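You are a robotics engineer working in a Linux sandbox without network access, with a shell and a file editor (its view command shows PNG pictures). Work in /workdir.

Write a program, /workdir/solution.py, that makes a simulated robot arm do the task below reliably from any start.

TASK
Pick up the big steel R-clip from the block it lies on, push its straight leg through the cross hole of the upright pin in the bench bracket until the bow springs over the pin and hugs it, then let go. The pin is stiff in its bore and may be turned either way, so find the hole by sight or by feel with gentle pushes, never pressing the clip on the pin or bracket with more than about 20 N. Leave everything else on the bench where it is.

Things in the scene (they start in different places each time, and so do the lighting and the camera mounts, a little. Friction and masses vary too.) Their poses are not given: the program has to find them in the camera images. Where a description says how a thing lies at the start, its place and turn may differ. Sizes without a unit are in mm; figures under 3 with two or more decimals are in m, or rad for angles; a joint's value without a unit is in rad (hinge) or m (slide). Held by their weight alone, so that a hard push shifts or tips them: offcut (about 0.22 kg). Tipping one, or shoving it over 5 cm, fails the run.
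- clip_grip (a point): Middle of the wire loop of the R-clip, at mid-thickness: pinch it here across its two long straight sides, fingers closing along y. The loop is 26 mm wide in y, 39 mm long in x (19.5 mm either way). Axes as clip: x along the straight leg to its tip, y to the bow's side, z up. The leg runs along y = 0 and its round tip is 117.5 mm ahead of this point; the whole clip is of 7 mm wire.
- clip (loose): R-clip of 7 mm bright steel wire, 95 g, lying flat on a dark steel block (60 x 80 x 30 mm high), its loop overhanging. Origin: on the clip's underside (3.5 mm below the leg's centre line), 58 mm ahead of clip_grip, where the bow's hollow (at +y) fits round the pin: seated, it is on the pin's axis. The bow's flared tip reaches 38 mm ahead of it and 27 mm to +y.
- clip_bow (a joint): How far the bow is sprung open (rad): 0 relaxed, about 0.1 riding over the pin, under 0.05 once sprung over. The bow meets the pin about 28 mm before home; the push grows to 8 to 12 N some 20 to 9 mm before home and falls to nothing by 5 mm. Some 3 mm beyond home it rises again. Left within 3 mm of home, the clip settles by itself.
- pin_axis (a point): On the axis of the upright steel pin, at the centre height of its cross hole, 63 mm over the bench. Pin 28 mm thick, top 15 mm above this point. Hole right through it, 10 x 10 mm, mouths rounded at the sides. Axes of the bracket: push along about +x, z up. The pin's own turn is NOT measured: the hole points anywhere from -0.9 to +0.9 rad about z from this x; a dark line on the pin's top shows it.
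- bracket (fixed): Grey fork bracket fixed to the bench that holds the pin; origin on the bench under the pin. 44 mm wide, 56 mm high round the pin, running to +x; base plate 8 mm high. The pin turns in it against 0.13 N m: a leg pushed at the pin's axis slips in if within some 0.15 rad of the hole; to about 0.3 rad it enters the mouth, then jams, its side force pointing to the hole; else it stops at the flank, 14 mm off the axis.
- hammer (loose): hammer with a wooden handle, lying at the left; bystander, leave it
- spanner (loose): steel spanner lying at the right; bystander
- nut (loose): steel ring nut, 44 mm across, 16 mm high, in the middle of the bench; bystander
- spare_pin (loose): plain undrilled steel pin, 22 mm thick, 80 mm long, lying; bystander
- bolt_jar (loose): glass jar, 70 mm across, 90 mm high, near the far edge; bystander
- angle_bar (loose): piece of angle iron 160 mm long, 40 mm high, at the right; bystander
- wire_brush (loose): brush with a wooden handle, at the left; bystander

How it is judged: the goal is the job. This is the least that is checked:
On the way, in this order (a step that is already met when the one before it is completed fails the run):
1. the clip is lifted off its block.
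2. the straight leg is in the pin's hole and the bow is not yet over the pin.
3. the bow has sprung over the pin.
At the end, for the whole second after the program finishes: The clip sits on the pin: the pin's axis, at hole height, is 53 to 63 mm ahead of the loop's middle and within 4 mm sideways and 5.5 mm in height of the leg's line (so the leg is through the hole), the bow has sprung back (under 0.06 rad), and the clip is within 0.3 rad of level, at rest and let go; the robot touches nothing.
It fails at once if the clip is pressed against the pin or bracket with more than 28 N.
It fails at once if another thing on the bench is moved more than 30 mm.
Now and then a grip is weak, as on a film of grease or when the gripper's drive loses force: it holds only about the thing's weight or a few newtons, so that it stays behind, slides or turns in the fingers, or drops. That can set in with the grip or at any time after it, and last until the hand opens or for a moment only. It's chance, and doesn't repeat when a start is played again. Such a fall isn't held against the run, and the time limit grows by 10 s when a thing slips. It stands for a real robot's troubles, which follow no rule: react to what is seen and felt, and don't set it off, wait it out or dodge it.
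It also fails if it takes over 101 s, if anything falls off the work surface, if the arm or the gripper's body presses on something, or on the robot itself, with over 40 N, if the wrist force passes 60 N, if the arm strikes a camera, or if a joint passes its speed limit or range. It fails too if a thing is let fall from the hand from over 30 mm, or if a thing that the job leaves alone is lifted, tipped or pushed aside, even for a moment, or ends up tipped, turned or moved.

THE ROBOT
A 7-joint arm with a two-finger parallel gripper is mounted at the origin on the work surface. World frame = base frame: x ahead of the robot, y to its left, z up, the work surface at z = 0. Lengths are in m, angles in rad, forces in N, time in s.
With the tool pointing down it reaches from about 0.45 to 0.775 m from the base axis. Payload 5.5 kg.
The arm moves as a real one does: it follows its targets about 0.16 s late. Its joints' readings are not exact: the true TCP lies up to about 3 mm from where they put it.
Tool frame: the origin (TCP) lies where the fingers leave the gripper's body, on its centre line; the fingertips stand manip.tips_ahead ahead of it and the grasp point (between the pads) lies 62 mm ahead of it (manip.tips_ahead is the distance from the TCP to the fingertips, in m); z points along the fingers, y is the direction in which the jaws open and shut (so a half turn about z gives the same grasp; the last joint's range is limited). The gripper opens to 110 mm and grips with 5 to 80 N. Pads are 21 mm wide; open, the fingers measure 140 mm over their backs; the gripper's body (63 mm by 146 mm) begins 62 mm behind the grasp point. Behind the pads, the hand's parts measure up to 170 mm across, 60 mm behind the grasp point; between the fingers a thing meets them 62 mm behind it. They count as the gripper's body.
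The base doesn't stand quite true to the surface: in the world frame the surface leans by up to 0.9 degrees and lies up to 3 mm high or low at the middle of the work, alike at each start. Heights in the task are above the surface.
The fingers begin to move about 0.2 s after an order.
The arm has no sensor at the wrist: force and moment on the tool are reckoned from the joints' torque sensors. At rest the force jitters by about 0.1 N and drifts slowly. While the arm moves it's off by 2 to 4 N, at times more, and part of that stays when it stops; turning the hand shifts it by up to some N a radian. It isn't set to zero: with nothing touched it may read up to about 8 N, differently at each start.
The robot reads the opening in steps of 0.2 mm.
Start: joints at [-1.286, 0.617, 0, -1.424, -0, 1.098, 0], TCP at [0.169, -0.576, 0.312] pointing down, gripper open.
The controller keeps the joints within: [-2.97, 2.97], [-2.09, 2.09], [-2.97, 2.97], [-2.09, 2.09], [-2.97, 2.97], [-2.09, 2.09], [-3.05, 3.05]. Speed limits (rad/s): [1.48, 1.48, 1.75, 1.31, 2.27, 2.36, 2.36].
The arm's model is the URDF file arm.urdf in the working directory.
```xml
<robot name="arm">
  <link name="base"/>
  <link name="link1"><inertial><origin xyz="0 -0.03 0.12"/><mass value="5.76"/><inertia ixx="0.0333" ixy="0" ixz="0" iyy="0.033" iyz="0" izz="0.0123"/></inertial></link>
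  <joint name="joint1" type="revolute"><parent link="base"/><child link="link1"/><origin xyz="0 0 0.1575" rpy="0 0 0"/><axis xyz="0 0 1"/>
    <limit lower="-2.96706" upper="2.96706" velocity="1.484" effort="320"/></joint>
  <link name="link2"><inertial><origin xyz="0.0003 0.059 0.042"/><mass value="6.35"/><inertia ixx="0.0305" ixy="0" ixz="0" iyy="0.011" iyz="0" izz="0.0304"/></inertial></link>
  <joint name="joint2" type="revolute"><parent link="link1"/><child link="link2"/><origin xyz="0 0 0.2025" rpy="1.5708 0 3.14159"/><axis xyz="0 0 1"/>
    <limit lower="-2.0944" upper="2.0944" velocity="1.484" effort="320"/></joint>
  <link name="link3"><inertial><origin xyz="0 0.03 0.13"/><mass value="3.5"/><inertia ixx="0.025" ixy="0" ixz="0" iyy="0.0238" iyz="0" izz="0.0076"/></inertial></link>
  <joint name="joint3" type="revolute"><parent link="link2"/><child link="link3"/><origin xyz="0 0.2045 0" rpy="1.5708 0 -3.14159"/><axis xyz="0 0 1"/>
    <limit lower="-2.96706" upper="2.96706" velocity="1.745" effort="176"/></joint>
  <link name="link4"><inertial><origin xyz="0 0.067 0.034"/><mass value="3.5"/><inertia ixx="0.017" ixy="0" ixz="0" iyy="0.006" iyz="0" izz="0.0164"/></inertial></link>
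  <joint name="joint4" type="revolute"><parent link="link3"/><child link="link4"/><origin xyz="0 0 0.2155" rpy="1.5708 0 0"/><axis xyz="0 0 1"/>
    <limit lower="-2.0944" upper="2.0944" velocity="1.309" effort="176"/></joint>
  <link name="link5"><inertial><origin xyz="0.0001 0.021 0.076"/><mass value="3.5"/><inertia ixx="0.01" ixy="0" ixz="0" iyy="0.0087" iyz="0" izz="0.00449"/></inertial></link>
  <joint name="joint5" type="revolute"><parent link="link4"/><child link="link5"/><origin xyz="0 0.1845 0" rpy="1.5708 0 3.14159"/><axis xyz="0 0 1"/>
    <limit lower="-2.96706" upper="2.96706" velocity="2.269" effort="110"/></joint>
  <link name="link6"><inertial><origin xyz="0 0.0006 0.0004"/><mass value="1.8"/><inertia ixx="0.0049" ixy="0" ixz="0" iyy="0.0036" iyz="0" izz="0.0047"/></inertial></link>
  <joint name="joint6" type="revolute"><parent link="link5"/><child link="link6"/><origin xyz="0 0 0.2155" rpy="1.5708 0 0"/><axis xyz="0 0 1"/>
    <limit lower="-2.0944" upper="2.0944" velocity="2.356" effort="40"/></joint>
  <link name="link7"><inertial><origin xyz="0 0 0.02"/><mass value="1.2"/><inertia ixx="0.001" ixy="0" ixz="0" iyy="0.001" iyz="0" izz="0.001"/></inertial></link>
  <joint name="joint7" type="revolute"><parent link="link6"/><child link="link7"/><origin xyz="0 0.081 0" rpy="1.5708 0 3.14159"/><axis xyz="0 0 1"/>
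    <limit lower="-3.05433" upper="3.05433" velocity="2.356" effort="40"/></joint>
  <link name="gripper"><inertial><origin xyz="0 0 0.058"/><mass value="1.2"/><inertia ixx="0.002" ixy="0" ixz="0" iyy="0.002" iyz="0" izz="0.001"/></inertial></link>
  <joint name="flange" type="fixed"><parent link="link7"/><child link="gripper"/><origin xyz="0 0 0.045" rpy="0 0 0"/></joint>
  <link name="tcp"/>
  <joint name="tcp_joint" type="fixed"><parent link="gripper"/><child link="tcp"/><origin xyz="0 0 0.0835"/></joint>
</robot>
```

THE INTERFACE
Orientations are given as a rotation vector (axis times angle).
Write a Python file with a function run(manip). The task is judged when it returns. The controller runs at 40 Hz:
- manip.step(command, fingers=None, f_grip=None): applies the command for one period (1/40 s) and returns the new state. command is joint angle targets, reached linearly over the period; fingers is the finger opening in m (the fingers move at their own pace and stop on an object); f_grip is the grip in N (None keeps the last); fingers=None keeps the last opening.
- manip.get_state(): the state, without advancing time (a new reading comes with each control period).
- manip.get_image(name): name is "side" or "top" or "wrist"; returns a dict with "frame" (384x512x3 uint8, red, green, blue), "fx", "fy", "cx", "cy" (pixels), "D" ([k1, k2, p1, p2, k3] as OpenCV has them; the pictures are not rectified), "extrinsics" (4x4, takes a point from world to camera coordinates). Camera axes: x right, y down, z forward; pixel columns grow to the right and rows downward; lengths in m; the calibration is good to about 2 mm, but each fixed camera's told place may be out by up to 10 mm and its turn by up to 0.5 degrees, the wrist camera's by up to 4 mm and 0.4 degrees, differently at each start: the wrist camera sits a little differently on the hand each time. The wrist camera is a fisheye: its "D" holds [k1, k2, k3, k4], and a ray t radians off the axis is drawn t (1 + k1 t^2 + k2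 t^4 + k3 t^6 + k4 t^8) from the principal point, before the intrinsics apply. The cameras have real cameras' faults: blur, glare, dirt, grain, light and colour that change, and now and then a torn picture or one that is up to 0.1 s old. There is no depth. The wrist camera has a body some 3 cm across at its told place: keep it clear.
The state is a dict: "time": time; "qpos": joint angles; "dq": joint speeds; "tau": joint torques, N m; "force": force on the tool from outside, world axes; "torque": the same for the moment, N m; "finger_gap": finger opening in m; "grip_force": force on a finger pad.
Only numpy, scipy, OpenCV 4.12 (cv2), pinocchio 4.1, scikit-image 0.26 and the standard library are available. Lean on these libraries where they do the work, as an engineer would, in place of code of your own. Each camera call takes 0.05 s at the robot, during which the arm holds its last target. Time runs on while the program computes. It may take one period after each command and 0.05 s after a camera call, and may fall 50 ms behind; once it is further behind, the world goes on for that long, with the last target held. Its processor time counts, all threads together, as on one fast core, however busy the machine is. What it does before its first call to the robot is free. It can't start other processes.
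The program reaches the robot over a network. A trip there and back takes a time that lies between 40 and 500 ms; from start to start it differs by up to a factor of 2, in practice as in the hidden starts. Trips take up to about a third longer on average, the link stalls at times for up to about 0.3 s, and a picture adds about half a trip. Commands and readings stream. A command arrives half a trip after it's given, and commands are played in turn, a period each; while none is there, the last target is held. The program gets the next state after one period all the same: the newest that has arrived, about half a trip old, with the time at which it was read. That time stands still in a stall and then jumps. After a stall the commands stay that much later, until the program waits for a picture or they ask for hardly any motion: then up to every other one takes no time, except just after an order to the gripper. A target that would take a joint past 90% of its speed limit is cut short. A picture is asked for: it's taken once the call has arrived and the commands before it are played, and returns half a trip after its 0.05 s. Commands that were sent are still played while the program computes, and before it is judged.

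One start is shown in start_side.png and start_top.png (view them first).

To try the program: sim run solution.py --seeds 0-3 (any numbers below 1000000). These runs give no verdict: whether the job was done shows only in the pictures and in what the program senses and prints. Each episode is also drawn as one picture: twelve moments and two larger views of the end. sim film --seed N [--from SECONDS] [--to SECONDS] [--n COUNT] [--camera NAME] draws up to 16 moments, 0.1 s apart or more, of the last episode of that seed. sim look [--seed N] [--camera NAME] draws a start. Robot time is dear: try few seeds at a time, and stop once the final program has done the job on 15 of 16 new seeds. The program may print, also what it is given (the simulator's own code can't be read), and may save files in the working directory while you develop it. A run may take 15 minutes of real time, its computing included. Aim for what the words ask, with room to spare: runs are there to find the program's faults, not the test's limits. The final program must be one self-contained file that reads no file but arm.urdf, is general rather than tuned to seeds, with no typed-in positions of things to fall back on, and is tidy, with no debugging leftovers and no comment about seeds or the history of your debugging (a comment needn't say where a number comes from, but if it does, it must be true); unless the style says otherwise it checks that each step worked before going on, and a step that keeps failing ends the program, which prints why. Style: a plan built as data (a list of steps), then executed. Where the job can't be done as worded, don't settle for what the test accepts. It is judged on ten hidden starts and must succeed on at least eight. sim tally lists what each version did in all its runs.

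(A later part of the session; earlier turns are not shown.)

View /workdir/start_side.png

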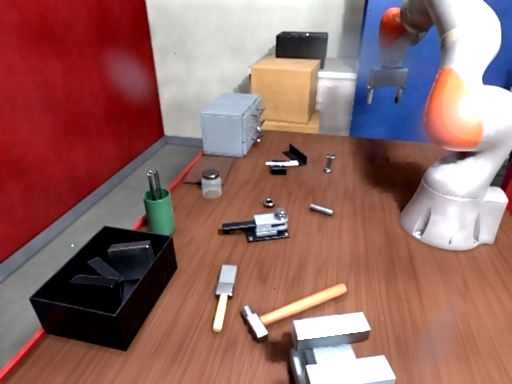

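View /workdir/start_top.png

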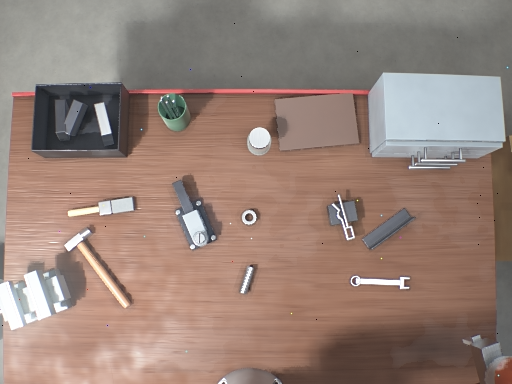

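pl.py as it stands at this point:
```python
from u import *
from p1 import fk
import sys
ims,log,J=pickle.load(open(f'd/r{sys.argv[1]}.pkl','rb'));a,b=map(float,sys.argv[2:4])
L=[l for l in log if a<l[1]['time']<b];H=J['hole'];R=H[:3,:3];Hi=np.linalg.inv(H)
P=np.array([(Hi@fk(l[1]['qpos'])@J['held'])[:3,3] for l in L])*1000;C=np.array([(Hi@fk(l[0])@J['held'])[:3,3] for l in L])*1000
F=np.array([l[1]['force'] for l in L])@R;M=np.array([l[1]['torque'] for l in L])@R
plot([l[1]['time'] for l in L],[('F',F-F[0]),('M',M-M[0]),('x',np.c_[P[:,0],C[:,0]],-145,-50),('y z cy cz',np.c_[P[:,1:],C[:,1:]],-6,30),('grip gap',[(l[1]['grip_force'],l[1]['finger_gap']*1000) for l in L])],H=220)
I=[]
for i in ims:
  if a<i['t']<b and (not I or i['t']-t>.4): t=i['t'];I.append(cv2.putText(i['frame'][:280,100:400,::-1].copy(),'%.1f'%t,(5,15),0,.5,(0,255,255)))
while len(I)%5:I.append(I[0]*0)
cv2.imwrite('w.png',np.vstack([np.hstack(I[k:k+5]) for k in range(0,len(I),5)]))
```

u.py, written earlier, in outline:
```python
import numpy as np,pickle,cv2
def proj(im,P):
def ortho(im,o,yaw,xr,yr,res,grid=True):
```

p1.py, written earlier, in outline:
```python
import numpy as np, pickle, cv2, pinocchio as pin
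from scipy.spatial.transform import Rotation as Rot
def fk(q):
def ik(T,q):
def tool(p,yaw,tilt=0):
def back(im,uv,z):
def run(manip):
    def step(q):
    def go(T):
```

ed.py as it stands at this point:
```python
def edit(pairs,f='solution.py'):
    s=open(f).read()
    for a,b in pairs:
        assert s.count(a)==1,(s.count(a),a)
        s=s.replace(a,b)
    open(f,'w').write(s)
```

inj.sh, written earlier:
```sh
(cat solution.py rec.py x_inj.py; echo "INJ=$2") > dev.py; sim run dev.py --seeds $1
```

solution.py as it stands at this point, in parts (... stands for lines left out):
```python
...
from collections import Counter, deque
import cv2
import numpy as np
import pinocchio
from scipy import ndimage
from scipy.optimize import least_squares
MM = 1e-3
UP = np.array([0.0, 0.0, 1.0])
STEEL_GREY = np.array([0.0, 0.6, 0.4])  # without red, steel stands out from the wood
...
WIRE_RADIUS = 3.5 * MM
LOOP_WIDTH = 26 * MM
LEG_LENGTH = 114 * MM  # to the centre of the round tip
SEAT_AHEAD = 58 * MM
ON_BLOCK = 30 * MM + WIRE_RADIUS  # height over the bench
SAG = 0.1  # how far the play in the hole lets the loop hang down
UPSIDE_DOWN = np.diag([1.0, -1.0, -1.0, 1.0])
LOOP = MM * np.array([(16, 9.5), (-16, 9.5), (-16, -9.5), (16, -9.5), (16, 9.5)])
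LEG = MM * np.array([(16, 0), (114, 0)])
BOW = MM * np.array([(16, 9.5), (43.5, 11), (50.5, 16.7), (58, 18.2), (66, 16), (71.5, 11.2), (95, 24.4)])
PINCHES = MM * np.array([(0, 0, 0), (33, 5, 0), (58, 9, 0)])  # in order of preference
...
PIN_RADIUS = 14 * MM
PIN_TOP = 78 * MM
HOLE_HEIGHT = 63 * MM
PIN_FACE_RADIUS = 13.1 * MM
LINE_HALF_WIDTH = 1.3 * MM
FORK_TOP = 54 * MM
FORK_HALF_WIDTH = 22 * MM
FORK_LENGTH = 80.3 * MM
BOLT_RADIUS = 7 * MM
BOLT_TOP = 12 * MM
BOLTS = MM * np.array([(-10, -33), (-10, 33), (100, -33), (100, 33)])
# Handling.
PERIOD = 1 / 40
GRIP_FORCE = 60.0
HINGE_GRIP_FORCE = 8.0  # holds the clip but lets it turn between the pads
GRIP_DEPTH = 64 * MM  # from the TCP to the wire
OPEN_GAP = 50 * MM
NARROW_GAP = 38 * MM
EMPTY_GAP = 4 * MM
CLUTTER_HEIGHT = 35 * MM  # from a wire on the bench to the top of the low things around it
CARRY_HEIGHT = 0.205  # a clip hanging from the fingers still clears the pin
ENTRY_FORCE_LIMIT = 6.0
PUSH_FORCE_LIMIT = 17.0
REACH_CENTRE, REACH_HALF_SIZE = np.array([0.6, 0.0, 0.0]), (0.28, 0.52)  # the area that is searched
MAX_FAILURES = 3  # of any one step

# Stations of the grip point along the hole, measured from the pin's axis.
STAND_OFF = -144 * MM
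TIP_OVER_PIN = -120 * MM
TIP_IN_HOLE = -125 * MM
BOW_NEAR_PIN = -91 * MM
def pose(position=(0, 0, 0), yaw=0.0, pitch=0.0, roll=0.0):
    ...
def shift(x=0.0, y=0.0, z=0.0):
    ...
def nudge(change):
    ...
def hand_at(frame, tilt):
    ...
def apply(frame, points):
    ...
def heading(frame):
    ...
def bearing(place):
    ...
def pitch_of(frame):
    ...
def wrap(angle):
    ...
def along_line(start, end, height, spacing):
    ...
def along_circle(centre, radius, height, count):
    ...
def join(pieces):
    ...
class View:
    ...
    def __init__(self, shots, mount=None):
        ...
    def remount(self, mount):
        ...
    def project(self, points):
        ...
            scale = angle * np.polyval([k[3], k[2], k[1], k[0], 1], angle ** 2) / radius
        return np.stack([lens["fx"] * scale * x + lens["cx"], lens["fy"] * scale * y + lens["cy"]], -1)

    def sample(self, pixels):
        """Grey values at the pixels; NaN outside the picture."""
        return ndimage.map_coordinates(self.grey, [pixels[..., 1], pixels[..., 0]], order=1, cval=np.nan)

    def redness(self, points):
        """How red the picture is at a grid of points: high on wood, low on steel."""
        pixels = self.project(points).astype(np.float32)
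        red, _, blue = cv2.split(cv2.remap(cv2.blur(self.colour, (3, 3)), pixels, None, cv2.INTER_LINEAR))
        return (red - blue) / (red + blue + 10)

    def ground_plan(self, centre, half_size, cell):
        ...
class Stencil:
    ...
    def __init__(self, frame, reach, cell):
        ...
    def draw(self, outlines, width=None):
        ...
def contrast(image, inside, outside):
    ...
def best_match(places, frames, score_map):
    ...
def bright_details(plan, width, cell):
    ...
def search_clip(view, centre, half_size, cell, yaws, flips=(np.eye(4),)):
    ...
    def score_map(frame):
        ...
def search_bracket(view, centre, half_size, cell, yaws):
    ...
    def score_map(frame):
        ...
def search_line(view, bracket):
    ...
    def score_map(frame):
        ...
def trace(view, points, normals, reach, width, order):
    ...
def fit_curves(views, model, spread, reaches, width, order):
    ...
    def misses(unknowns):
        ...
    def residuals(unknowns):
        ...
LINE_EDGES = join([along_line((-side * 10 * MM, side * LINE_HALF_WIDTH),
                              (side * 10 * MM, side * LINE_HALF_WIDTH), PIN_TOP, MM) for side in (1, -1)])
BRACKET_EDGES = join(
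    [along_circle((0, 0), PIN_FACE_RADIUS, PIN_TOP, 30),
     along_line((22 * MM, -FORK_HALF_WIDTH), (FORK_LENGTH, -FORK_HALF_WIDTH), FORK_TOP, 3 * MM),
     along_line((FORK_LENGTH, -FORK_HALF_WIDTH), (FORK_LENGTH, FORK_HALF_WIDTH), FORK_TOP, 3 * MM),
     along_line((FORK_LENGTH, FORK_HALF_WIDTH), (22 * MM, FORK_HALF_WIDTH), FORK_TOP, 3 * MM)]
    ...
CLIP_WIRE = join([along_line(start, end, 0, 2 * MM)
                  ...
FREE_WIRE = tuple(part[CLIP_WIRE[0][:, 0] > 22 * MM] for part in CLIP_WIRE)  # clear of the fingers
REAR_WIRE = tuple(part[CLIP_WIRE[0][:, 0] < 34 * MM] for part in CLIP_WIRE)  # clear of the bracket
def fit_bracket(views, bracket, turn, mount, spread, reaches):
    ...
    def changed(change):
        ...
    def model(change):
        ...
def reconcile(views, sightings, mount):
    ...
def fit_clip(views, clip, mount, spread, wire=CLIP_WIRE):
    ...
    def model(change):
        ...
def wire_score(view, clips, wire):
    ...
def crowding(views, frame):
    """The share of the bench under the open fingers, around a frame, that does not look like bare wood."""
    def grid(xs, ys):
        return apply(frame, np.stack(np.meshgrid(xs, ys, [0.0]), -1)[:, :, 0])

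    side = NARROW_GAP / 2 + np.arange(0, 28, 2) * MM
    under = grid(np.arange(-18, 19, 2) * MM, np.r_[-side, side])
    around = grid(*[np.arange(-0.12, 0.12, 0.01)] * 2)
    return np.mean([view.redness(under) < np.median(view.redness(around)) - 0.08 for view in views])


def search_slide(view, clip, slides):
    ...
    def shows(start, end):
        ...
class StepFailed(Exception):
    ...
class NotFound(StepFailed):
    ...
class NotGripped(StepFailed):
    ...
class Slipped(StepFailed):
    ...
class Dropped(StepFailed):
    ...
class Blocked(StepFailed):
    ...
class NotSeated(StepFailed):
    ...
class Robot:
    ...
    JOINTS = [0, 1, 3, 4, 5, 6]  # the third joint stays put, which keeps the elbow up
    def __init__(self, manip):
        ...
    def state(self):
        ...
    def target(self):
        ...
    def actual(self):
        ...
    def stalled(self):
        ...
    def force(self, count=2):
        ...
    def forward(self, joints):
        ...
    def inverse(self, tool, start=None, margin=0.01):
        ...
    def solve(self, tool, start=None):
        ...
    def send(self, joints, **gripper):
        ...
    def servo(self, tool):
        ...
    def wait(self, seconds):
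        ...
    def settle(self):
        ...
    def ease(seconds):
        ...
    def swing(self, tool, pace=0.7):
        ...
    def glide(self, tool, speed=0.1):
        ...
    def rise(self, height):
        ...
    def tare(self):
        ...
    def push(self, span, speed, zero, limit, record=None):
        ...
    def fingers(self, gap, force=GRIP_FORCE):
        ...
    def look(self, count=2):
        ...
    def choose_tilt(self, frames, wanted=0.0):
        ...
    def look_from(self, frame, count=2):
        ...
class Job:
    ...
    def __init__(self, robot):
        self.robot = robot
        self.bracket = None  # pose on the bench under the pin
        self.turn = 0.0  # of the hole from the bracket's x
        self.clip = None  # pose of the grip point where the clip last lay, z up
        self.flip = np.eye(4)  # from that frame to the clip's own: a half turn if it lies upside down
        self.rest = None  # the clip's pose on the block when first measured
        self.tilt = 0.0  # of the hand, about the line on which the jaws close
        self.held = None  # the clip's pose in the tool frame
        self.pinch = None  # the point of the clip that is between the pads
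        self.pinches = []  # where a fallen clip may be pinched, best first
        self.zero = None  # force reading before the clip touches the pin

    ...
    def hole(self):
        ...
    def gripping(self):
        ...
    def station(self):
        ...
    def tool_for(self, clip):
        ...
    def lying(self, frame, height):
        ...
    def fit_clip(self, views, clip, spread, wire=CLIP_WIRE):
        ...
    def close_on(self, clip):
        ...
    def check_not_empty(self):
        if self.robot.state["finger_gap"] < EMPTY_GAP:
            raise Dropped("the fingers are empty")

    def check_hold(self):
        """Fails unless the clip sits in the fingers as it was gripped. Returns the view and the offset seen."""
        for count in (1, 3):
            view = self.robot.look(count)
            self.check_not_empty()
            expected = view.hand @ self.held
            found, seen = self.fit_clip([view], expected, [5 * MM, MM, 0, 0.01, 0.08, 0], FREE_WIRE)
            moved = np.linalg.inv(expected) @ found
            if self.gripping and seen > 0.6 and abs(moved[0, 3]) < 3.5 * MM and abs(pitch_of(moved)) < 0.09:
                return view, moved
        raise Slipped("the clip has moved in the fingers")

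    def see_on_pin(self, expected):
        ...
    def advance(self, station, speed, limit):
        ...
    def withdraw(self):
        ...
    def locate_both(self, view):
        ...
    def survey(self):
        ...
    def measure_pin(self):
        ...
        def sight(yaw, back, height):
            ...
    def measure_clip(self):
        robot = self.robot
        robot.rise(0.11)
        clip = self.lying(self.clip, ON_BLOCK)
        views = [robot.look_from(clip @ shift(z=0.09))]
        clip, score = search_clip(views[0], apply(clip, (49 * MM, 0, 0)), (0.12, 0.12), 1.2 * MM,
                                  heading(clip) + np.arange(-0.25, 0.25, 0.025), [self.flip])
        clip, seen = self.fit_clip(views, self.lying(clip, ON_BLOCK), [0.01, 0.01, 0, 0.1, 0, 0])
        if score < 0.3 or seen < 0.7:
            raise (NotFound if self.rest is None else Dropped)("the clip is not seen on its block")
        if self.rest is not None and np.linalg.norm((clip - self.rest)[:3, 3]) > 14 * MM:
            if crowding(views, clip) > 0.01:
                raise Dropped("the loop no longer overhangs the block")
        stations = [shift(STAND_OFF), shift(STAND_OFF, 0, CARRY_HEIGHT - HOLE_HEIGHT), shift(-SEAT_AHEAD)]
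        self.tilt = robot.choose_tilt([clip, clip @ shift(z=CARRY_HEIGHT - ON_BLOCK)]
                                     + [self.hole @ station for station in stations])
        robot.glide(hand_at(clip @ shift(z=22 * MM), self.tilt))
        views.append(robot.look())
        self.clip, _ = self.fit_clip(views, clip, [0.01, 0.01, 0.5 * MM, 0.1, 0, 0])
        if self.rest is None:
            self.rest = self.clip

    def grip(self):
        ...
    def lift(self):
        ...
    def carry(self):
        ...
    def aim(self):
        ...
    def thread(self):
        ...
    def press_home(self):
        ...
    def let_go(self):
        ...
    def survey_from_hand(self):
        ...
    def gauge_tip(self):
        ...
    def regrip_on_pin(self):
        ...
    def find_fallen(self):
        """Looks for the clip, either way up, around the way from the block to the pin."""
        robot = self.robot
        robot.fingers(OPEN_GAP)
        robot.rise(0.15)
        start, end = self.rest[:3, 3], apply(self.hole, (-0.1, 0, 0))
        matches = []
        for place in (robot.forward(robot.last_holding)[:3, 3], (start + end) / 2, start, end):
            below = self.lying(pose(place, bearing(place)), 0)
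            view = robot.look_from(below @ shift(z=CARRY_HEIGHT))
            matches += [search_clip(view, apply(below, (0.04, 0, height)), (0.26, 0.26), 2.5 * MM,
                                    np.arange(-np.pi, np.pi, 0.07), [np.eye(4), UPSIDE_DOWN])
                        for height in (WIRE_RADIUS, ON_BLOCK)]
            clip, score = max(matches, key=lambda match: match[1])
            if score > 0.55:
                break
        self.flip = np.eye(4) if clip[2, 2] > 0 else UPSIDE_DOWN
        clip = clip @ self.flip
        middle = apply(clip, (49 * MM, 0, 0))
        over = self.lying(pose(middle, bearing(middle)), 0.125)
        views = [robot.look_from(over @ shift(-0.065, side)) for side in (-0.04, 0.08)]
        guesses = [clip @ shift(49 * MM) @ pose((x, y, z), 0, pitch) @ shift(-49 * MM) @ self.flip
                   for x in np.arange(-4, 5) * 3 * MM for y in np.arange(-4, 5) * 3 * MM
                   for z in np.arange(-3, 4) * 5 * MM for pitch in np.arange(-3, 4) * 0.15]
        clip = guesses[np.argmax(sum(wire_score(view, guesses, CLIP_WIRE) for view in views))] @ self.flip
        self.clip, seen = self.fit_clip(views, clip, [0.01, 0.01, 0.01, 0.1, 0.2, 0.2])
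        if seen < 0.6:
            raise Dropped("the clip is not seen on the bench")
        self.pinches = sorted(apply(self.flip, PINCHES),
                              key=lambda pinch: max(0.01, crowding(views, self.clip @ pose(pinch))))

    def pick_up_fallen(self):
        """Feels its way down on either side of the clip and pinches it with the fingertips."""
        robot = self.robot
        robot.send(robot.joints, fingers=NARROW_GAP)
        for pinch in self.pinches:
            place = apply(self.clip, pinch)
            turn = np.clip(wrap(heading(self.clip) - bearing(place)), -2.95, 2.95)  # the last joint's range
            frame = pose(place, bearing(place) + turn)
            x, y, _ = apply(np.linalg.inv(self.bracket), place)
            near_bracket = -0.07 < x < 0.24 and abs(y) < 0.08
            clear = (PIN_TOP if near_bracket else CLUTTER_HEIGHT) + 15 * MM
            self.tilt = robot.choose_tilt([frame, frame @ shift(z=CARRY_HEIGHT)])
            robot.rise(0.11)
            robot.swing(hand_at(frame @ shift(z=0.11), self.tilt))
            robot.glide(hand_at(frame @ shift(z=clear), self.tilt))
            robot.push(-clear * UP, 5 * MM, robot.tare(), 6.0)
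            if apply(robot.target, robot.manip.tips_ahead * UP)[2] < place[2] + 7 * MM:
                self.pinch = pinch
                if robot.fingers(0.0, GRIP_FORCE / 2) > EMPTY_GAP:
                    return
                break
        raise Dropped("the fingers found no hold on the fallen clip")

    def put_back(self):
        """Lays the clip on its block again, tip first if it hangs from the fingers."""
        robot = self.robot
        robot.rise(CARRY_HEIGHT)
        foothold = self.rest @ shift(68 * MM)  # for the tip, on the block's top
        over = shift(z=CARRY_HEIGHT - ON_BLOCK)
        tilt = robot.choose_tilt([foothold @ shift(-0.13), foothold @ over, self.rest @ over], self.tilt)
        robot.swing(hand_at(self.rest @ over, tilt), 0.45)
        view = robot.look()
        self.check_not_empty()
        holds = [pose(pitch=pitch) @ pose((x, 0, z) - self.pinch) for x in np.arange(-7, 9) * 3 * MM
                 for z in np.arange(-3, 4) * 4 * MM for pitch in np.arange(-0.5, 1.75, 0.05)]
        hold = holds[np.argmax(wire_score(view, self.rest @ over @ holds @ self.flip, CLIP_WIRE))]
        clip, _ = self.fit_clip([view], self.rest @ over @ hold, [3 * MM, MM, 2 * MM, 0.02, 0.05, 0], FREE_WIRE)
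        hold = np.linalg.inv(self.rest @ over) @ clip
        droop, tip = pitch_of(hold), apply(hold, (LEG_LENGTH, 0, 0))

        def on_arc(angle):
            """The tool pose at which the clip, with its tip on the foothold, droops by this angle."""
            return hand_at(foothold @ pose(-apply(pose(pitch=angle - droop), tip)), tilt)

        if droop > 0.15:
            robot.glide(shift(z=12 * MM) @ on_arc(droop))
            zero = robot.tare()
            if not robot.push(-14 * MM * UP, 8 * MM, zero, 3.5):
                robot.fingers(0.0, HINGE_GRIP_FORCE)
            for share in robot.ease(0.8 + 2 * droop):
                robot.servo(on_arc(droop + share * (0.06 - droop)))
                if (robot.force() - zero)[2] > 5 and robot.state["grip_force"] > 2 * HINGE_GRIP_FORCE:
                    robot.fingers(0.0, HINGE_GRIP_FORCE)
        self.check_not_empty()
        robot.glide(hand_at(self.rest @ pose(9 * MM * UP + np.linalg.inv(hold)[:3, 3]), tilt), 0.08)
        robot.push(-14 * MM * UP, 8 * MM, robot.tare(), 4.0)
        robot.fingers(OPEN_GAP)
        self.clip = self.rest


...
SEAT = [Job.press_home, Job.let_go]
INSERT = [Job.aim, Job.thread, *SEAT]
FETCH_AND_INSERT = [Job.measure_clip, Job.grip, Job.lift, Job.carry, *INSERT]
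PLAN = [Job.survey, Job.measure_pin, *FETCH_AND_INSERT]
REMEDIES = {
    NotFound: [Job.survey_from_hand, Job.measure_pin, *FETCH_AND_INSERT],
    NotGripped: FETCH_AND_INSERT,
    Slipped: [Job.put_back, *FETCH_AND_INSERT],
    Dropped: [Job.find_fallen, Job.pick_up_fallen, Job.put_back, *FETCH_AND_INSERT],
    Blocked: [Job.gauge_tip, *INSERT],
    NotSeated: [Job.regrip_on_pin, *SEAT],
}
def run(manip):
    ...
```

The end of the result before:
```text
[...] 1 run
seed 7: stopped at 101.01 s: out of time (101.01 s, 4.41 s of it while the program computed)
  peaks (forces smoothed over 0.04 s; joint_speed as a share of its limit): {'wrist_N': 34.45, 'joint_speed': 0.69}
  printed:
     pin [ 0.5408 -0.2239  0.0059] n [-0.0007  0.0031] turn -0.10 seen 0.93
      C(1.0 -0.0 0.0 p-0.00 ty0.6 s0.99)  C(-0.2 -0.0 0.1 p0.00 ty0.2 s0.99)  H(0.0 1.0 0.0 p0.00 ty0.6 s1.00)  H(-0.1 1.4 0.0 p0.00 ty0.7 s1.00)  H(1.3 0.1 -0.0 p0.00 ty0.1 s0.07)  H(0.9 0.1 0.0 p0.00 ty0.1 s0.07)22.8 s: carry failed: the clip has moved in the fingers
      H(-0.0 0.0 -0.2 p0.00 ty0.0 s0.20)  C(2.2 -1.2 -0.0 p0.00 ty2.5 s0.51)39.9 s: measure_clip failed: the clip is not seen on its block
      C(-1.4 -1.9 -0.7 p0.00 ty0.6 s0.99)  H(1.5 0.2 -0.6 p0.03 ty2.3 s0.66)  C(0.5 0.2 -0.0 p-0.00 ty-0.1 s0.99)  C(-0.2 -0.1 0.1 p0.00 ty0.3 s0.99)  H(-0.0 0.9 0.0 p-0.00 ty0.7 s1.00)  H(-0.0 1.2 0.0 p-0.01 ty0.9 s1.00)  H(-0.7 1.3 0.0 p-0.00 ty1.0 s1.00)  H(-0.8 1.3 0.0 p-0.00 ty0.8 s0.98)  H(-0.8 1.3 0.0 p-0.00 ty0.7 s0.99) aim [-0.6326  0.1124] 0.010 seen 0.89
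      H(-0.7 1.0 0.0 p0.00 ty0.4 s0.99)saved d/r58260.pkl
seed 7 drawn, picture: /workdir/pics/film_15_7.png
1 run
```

```bash
cd /workdir; python pl.py 58260 18 82; sim film --seed 7 --from 23 --to 38.5 --n 16 --camera side; python - <<'E'
from u import *
import p1
ims,log,J=pickle.load(open('d/r58260.pkl','rb'))
L=[l for l in log if 0<l[1]['time']<102];Ci=np.linalg.inv(J['rest'])
plot([l[1]['time'] for l in L],[('tips',[(Ci@p1.fk(l[1]['qpos'])@[0,0,.064,1])[:3]*1000 for l in L],-60,180),('F',[l[1]['force'] for l in L]),('g',[(l[1]['grip_force'],l[1]['finger_gap']*1000) for l in L])])
E
ls -t pics | head -2
```

View /workdir/w.png

View /workdir/m.png

```text
picture: /workdir/pics/part_1_7.png
part_1_7.png
film_15_7.png
```

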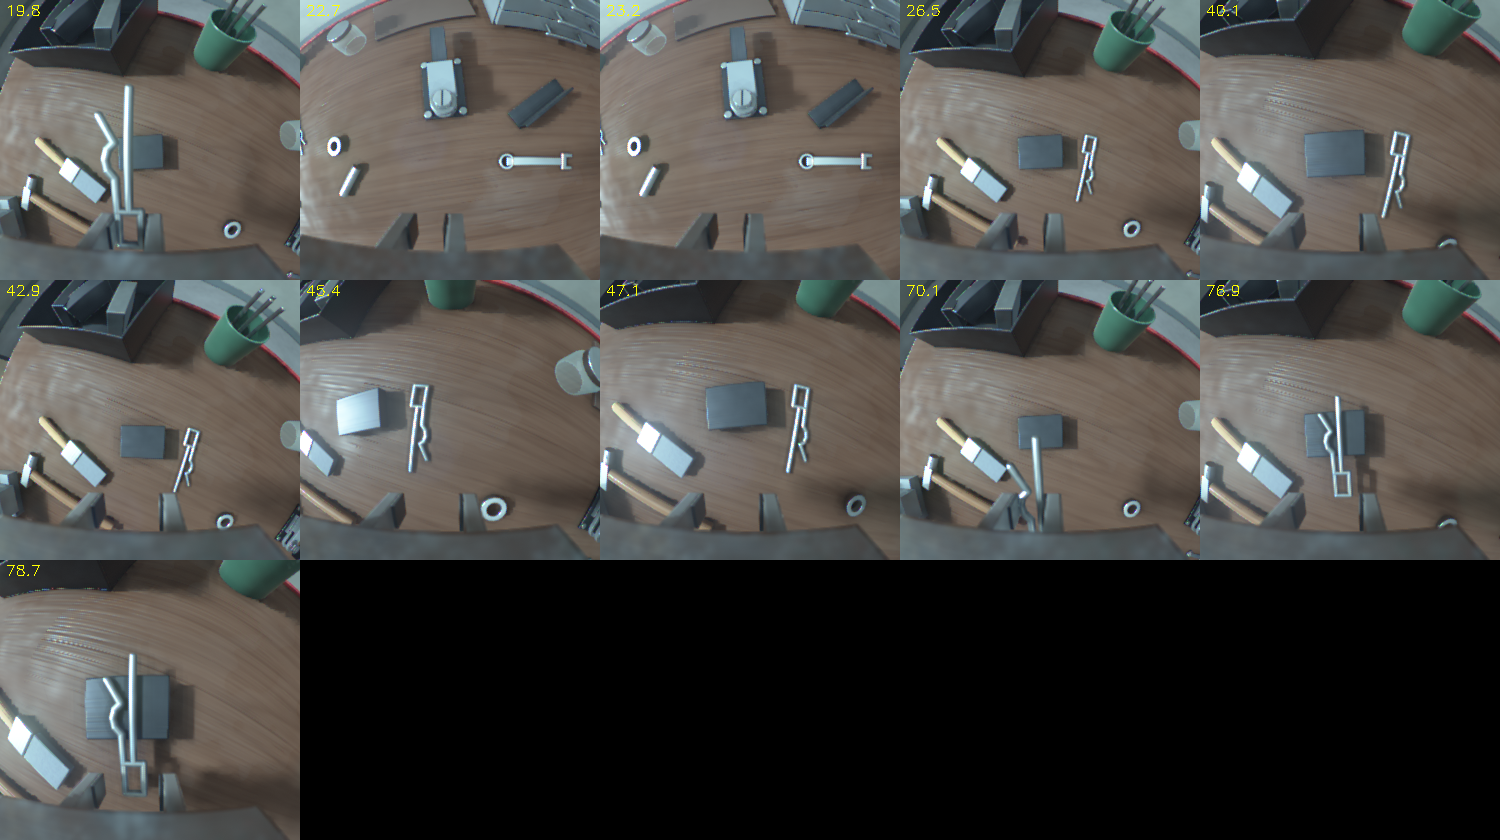

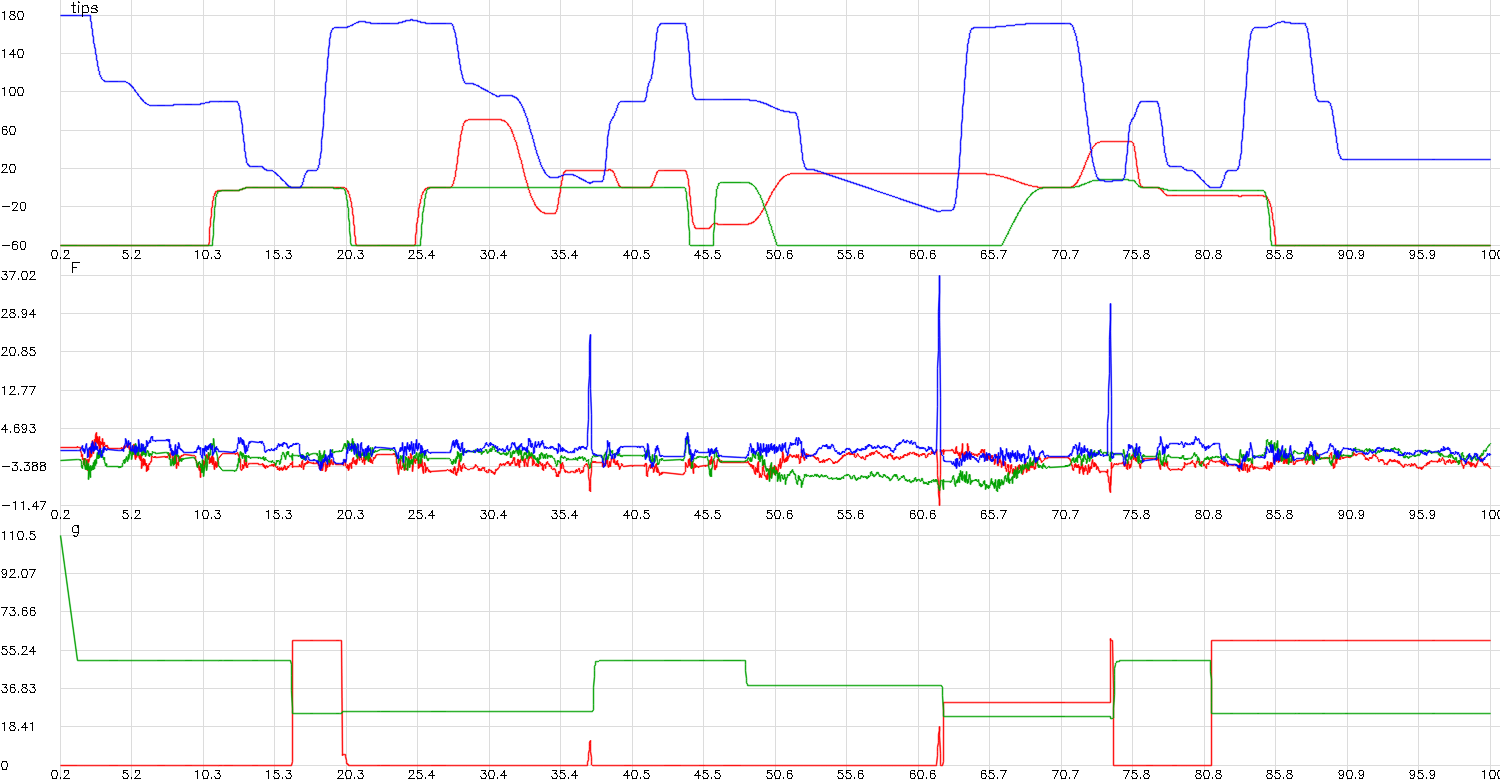

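```bash
cd /workdir; python - <<'E'
from ed import edit
edit([
('''    return np.mean([view.redness(under) < np.median(view.redness(around)) - 0.08 for view in views])
''','''    odd = []
    for view in views:
        (redness, light), (wood_redness, wood_light) = view.shade(under), np.median(view.shade(around), (1, 2))
        odd.append((redness < wood_redness - 0.08) | (light > 1.5 * wood_light))
    return np.mean(odd)
'''),
('''    def redness(self, points):
        """How red the picture is at a grid of points: high on wood, low on steel."""''','''    def shade(self, points):
        """Redness (high on wood, low on steel) and brightness at a grid of points."""'''),
("(red - blue) / (red + blue + 10)","(red - blue) / (red + blue + 10), red + blue"),
('''        self.pinches = sorted(apply(self.flip, PINCHES),
                              key=lambda pinch: max(0.01, crowding(views, self.clip @ pose(pinch))))
''','''        rated = [(crowding(views, self.clip @ pose(pinch)), pinch) for pinch in apply(self.flip, PINCHES)]
        self.pinches = sorted(rated, key=lambda pair: max(pair[0], CROWDED))
'''),
("for pinch in self.pinches:","for crowd, pinch in self.pinches:"),
("crowding(views, clip) > 0.01","crowding(views, clip) > CROWDED"),
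("# where a fallen clip may be pinched, best first","# (crowding, point) of the places to pinch a fallen clip, best first"),
("EMPTY_GAP = 4 * MM\n","EMPTY_GAP = 4 * MM\nCROWDED = 0.01  # share of the fingers' footprint that may be other than bare bench\n"),
('''            clear = (PIN_TOP if near_bracket else CLUTTER_HEIGHT) + 15 * MM
''','''            clear = 15 * MM + (5 * MM if crowd <= CROWDED else PIN_TOP if near_bracket else CLUTTER_HEIGHT)
'''),
("-clear * UP, 5 * MM, robot.tare(), 6.0","-clear * UP, 4 * MM, robot.tare(), 5.0"),
("pose(9 * MM * UP +","pose(8 * MM * UP +"),
("robot.push(-14 * MM * UP, 8 * MM, robot.tare(), 4.0)","robot.push(-12 * MM * UP, 4 * MM, robot.tare(), 4.0)"),
('''        if self.robot.state["finger_gap"] < EMPTY_GAP:
''','''        squeeze = max(state["grip_force"] for state in self.robot.states)
        if self.robot.state["finger_gap"] < EMPTY_GAP or squeeze < 0.1:
'''),
("abs(pitch_of(moved)) < 0.09","-0.15 < pitch_of(moved) < 0.08"),
])
E
sh inj.sh 8 "('carry',.1,.2,dict(fingers=.02592,f_grip=5.))"; sh inj.sh 9 "('press_home',0,99,dict(fingers=.02592,f_grip=5.))"
```

```text
seed 8: stopped at 101.01 s: out of time (101.01 s, 7.87 s of it while the program computed)
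  peaks (forces smoothed over 0.04 s; joint_speed as a share of its limit): {'wrist_N': 31.0, 'joint_speed': 0.69}
  printed:
     pin [0.5907 0.2017 0.0052] n [-0.0002  0.0037] turn -0.55 seen 0.85
      C(0.1 -0.6 -0.0 p0.00 ty0.9 s0.99)  C(-0.2 0.5 -0.4 p0.00 ty0.4 s0.99)  H(-0.6 1.6 0.0 p0.03 ty0.7 s0.99)  H(-1.0 1.8 0.0 p0.01 ty0.6 s0.99)  H(-0.5 0.3 0.0 p-0.01 ty0.5 s0.09)  H(1.7 0.3 0.0 p0.00 ty0.5 s0.14)24.4 s: carry failed: the clip has moved in the fingers
      H(0.5 -0.2 0.4 p-0.00 ty-1.9 s0.28)34.6 s: put_back failed: the fingers are empty
      C(-0.7 -0.3 0.6 p0.01 ty2.3 s1.00)  H(-0.5 -1.0 2.2 p-0.08 ty-2.3 s1.00)  C(-2.8 -0.3 0.0 p-0.00 ty-0.3 s0.66)66.2 s: measure_clip failed: the clip is not seen on its block
      C(1.3 -0.2 -1.1 p-0.01 ty1.5 s0.99)  H(-3.1 -0.6 1.6 p-0.03 ty-0.8 s0.78)  C(-0.5 -1.1 0.0 p0.00 ty0.2 s0.72)93.7 s: measure_clip failed: the loop no longer overhangs the block
      C(0.3 -1.1 -1.7 p0.01 ty2.0 s1.00)saved d/r24213.pkl
seed 8 drawn, picture: /workdir/pics/film_16_8.png
1 run
seed 9: ran (47.93 s, 1.05 s of it while the program computed)
  peaks (forces smoothed over 0.04 s; joint_speed as a share of its limit): {'wrist_N': 7.36, 'joint_speed': 0.69}
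  printed:
     pin [ 0.5469 -0.0524  0.0057] n [-0.0037 -0.0006] turn 0.59 seen 0.93
      C(-0.2 0.6 0.0 p-0.00 ty-0.3 s1.00)  C(-0.3 -0.1 -0.1 p-0.00 ty0.2 s0.99)  H(-0.4 0.0 0.0 p0.00 ty0.7 s1.00)  H(-0.3 0.4 0.0 p-0.00 ty0.8 s0.99)  H(0.1 -0.3 0.0 p-0.01 ty0.1 s0.97)  H(-0.1 -0.2 0.0 p-0.00 ty0.1 s0.99)  H(-0.2 -0.2 0.0 p-0.01 ty-0.1 s0.99) aim [-0.7067  0.3112] -0.007 seen 0.82
      H(-0.1 -0.1 0.0 p-0.01 ty0.0 s0.95)  s0.69  s0.66 P(-5.3 0.9 -1.8)34.7 s: press_home failed: the clip slid back 5 mm in the fingers
      s0.87 P(-2.0 3.3 -2.8)  s0.73 P(0.3 1.5 -2.0)  s0.70 P(0.8 1.6 -1.6)  s0.70 P(0.3 1.5 -2.1)  s0.89 P(0.5 1.5 -2.4)46.5 s: the clip is seated on the pin and let go.
    saved d/r61750.pkl
seed 9 drawn, picture: /workdir/pics/film_17_9.png
1 run
```

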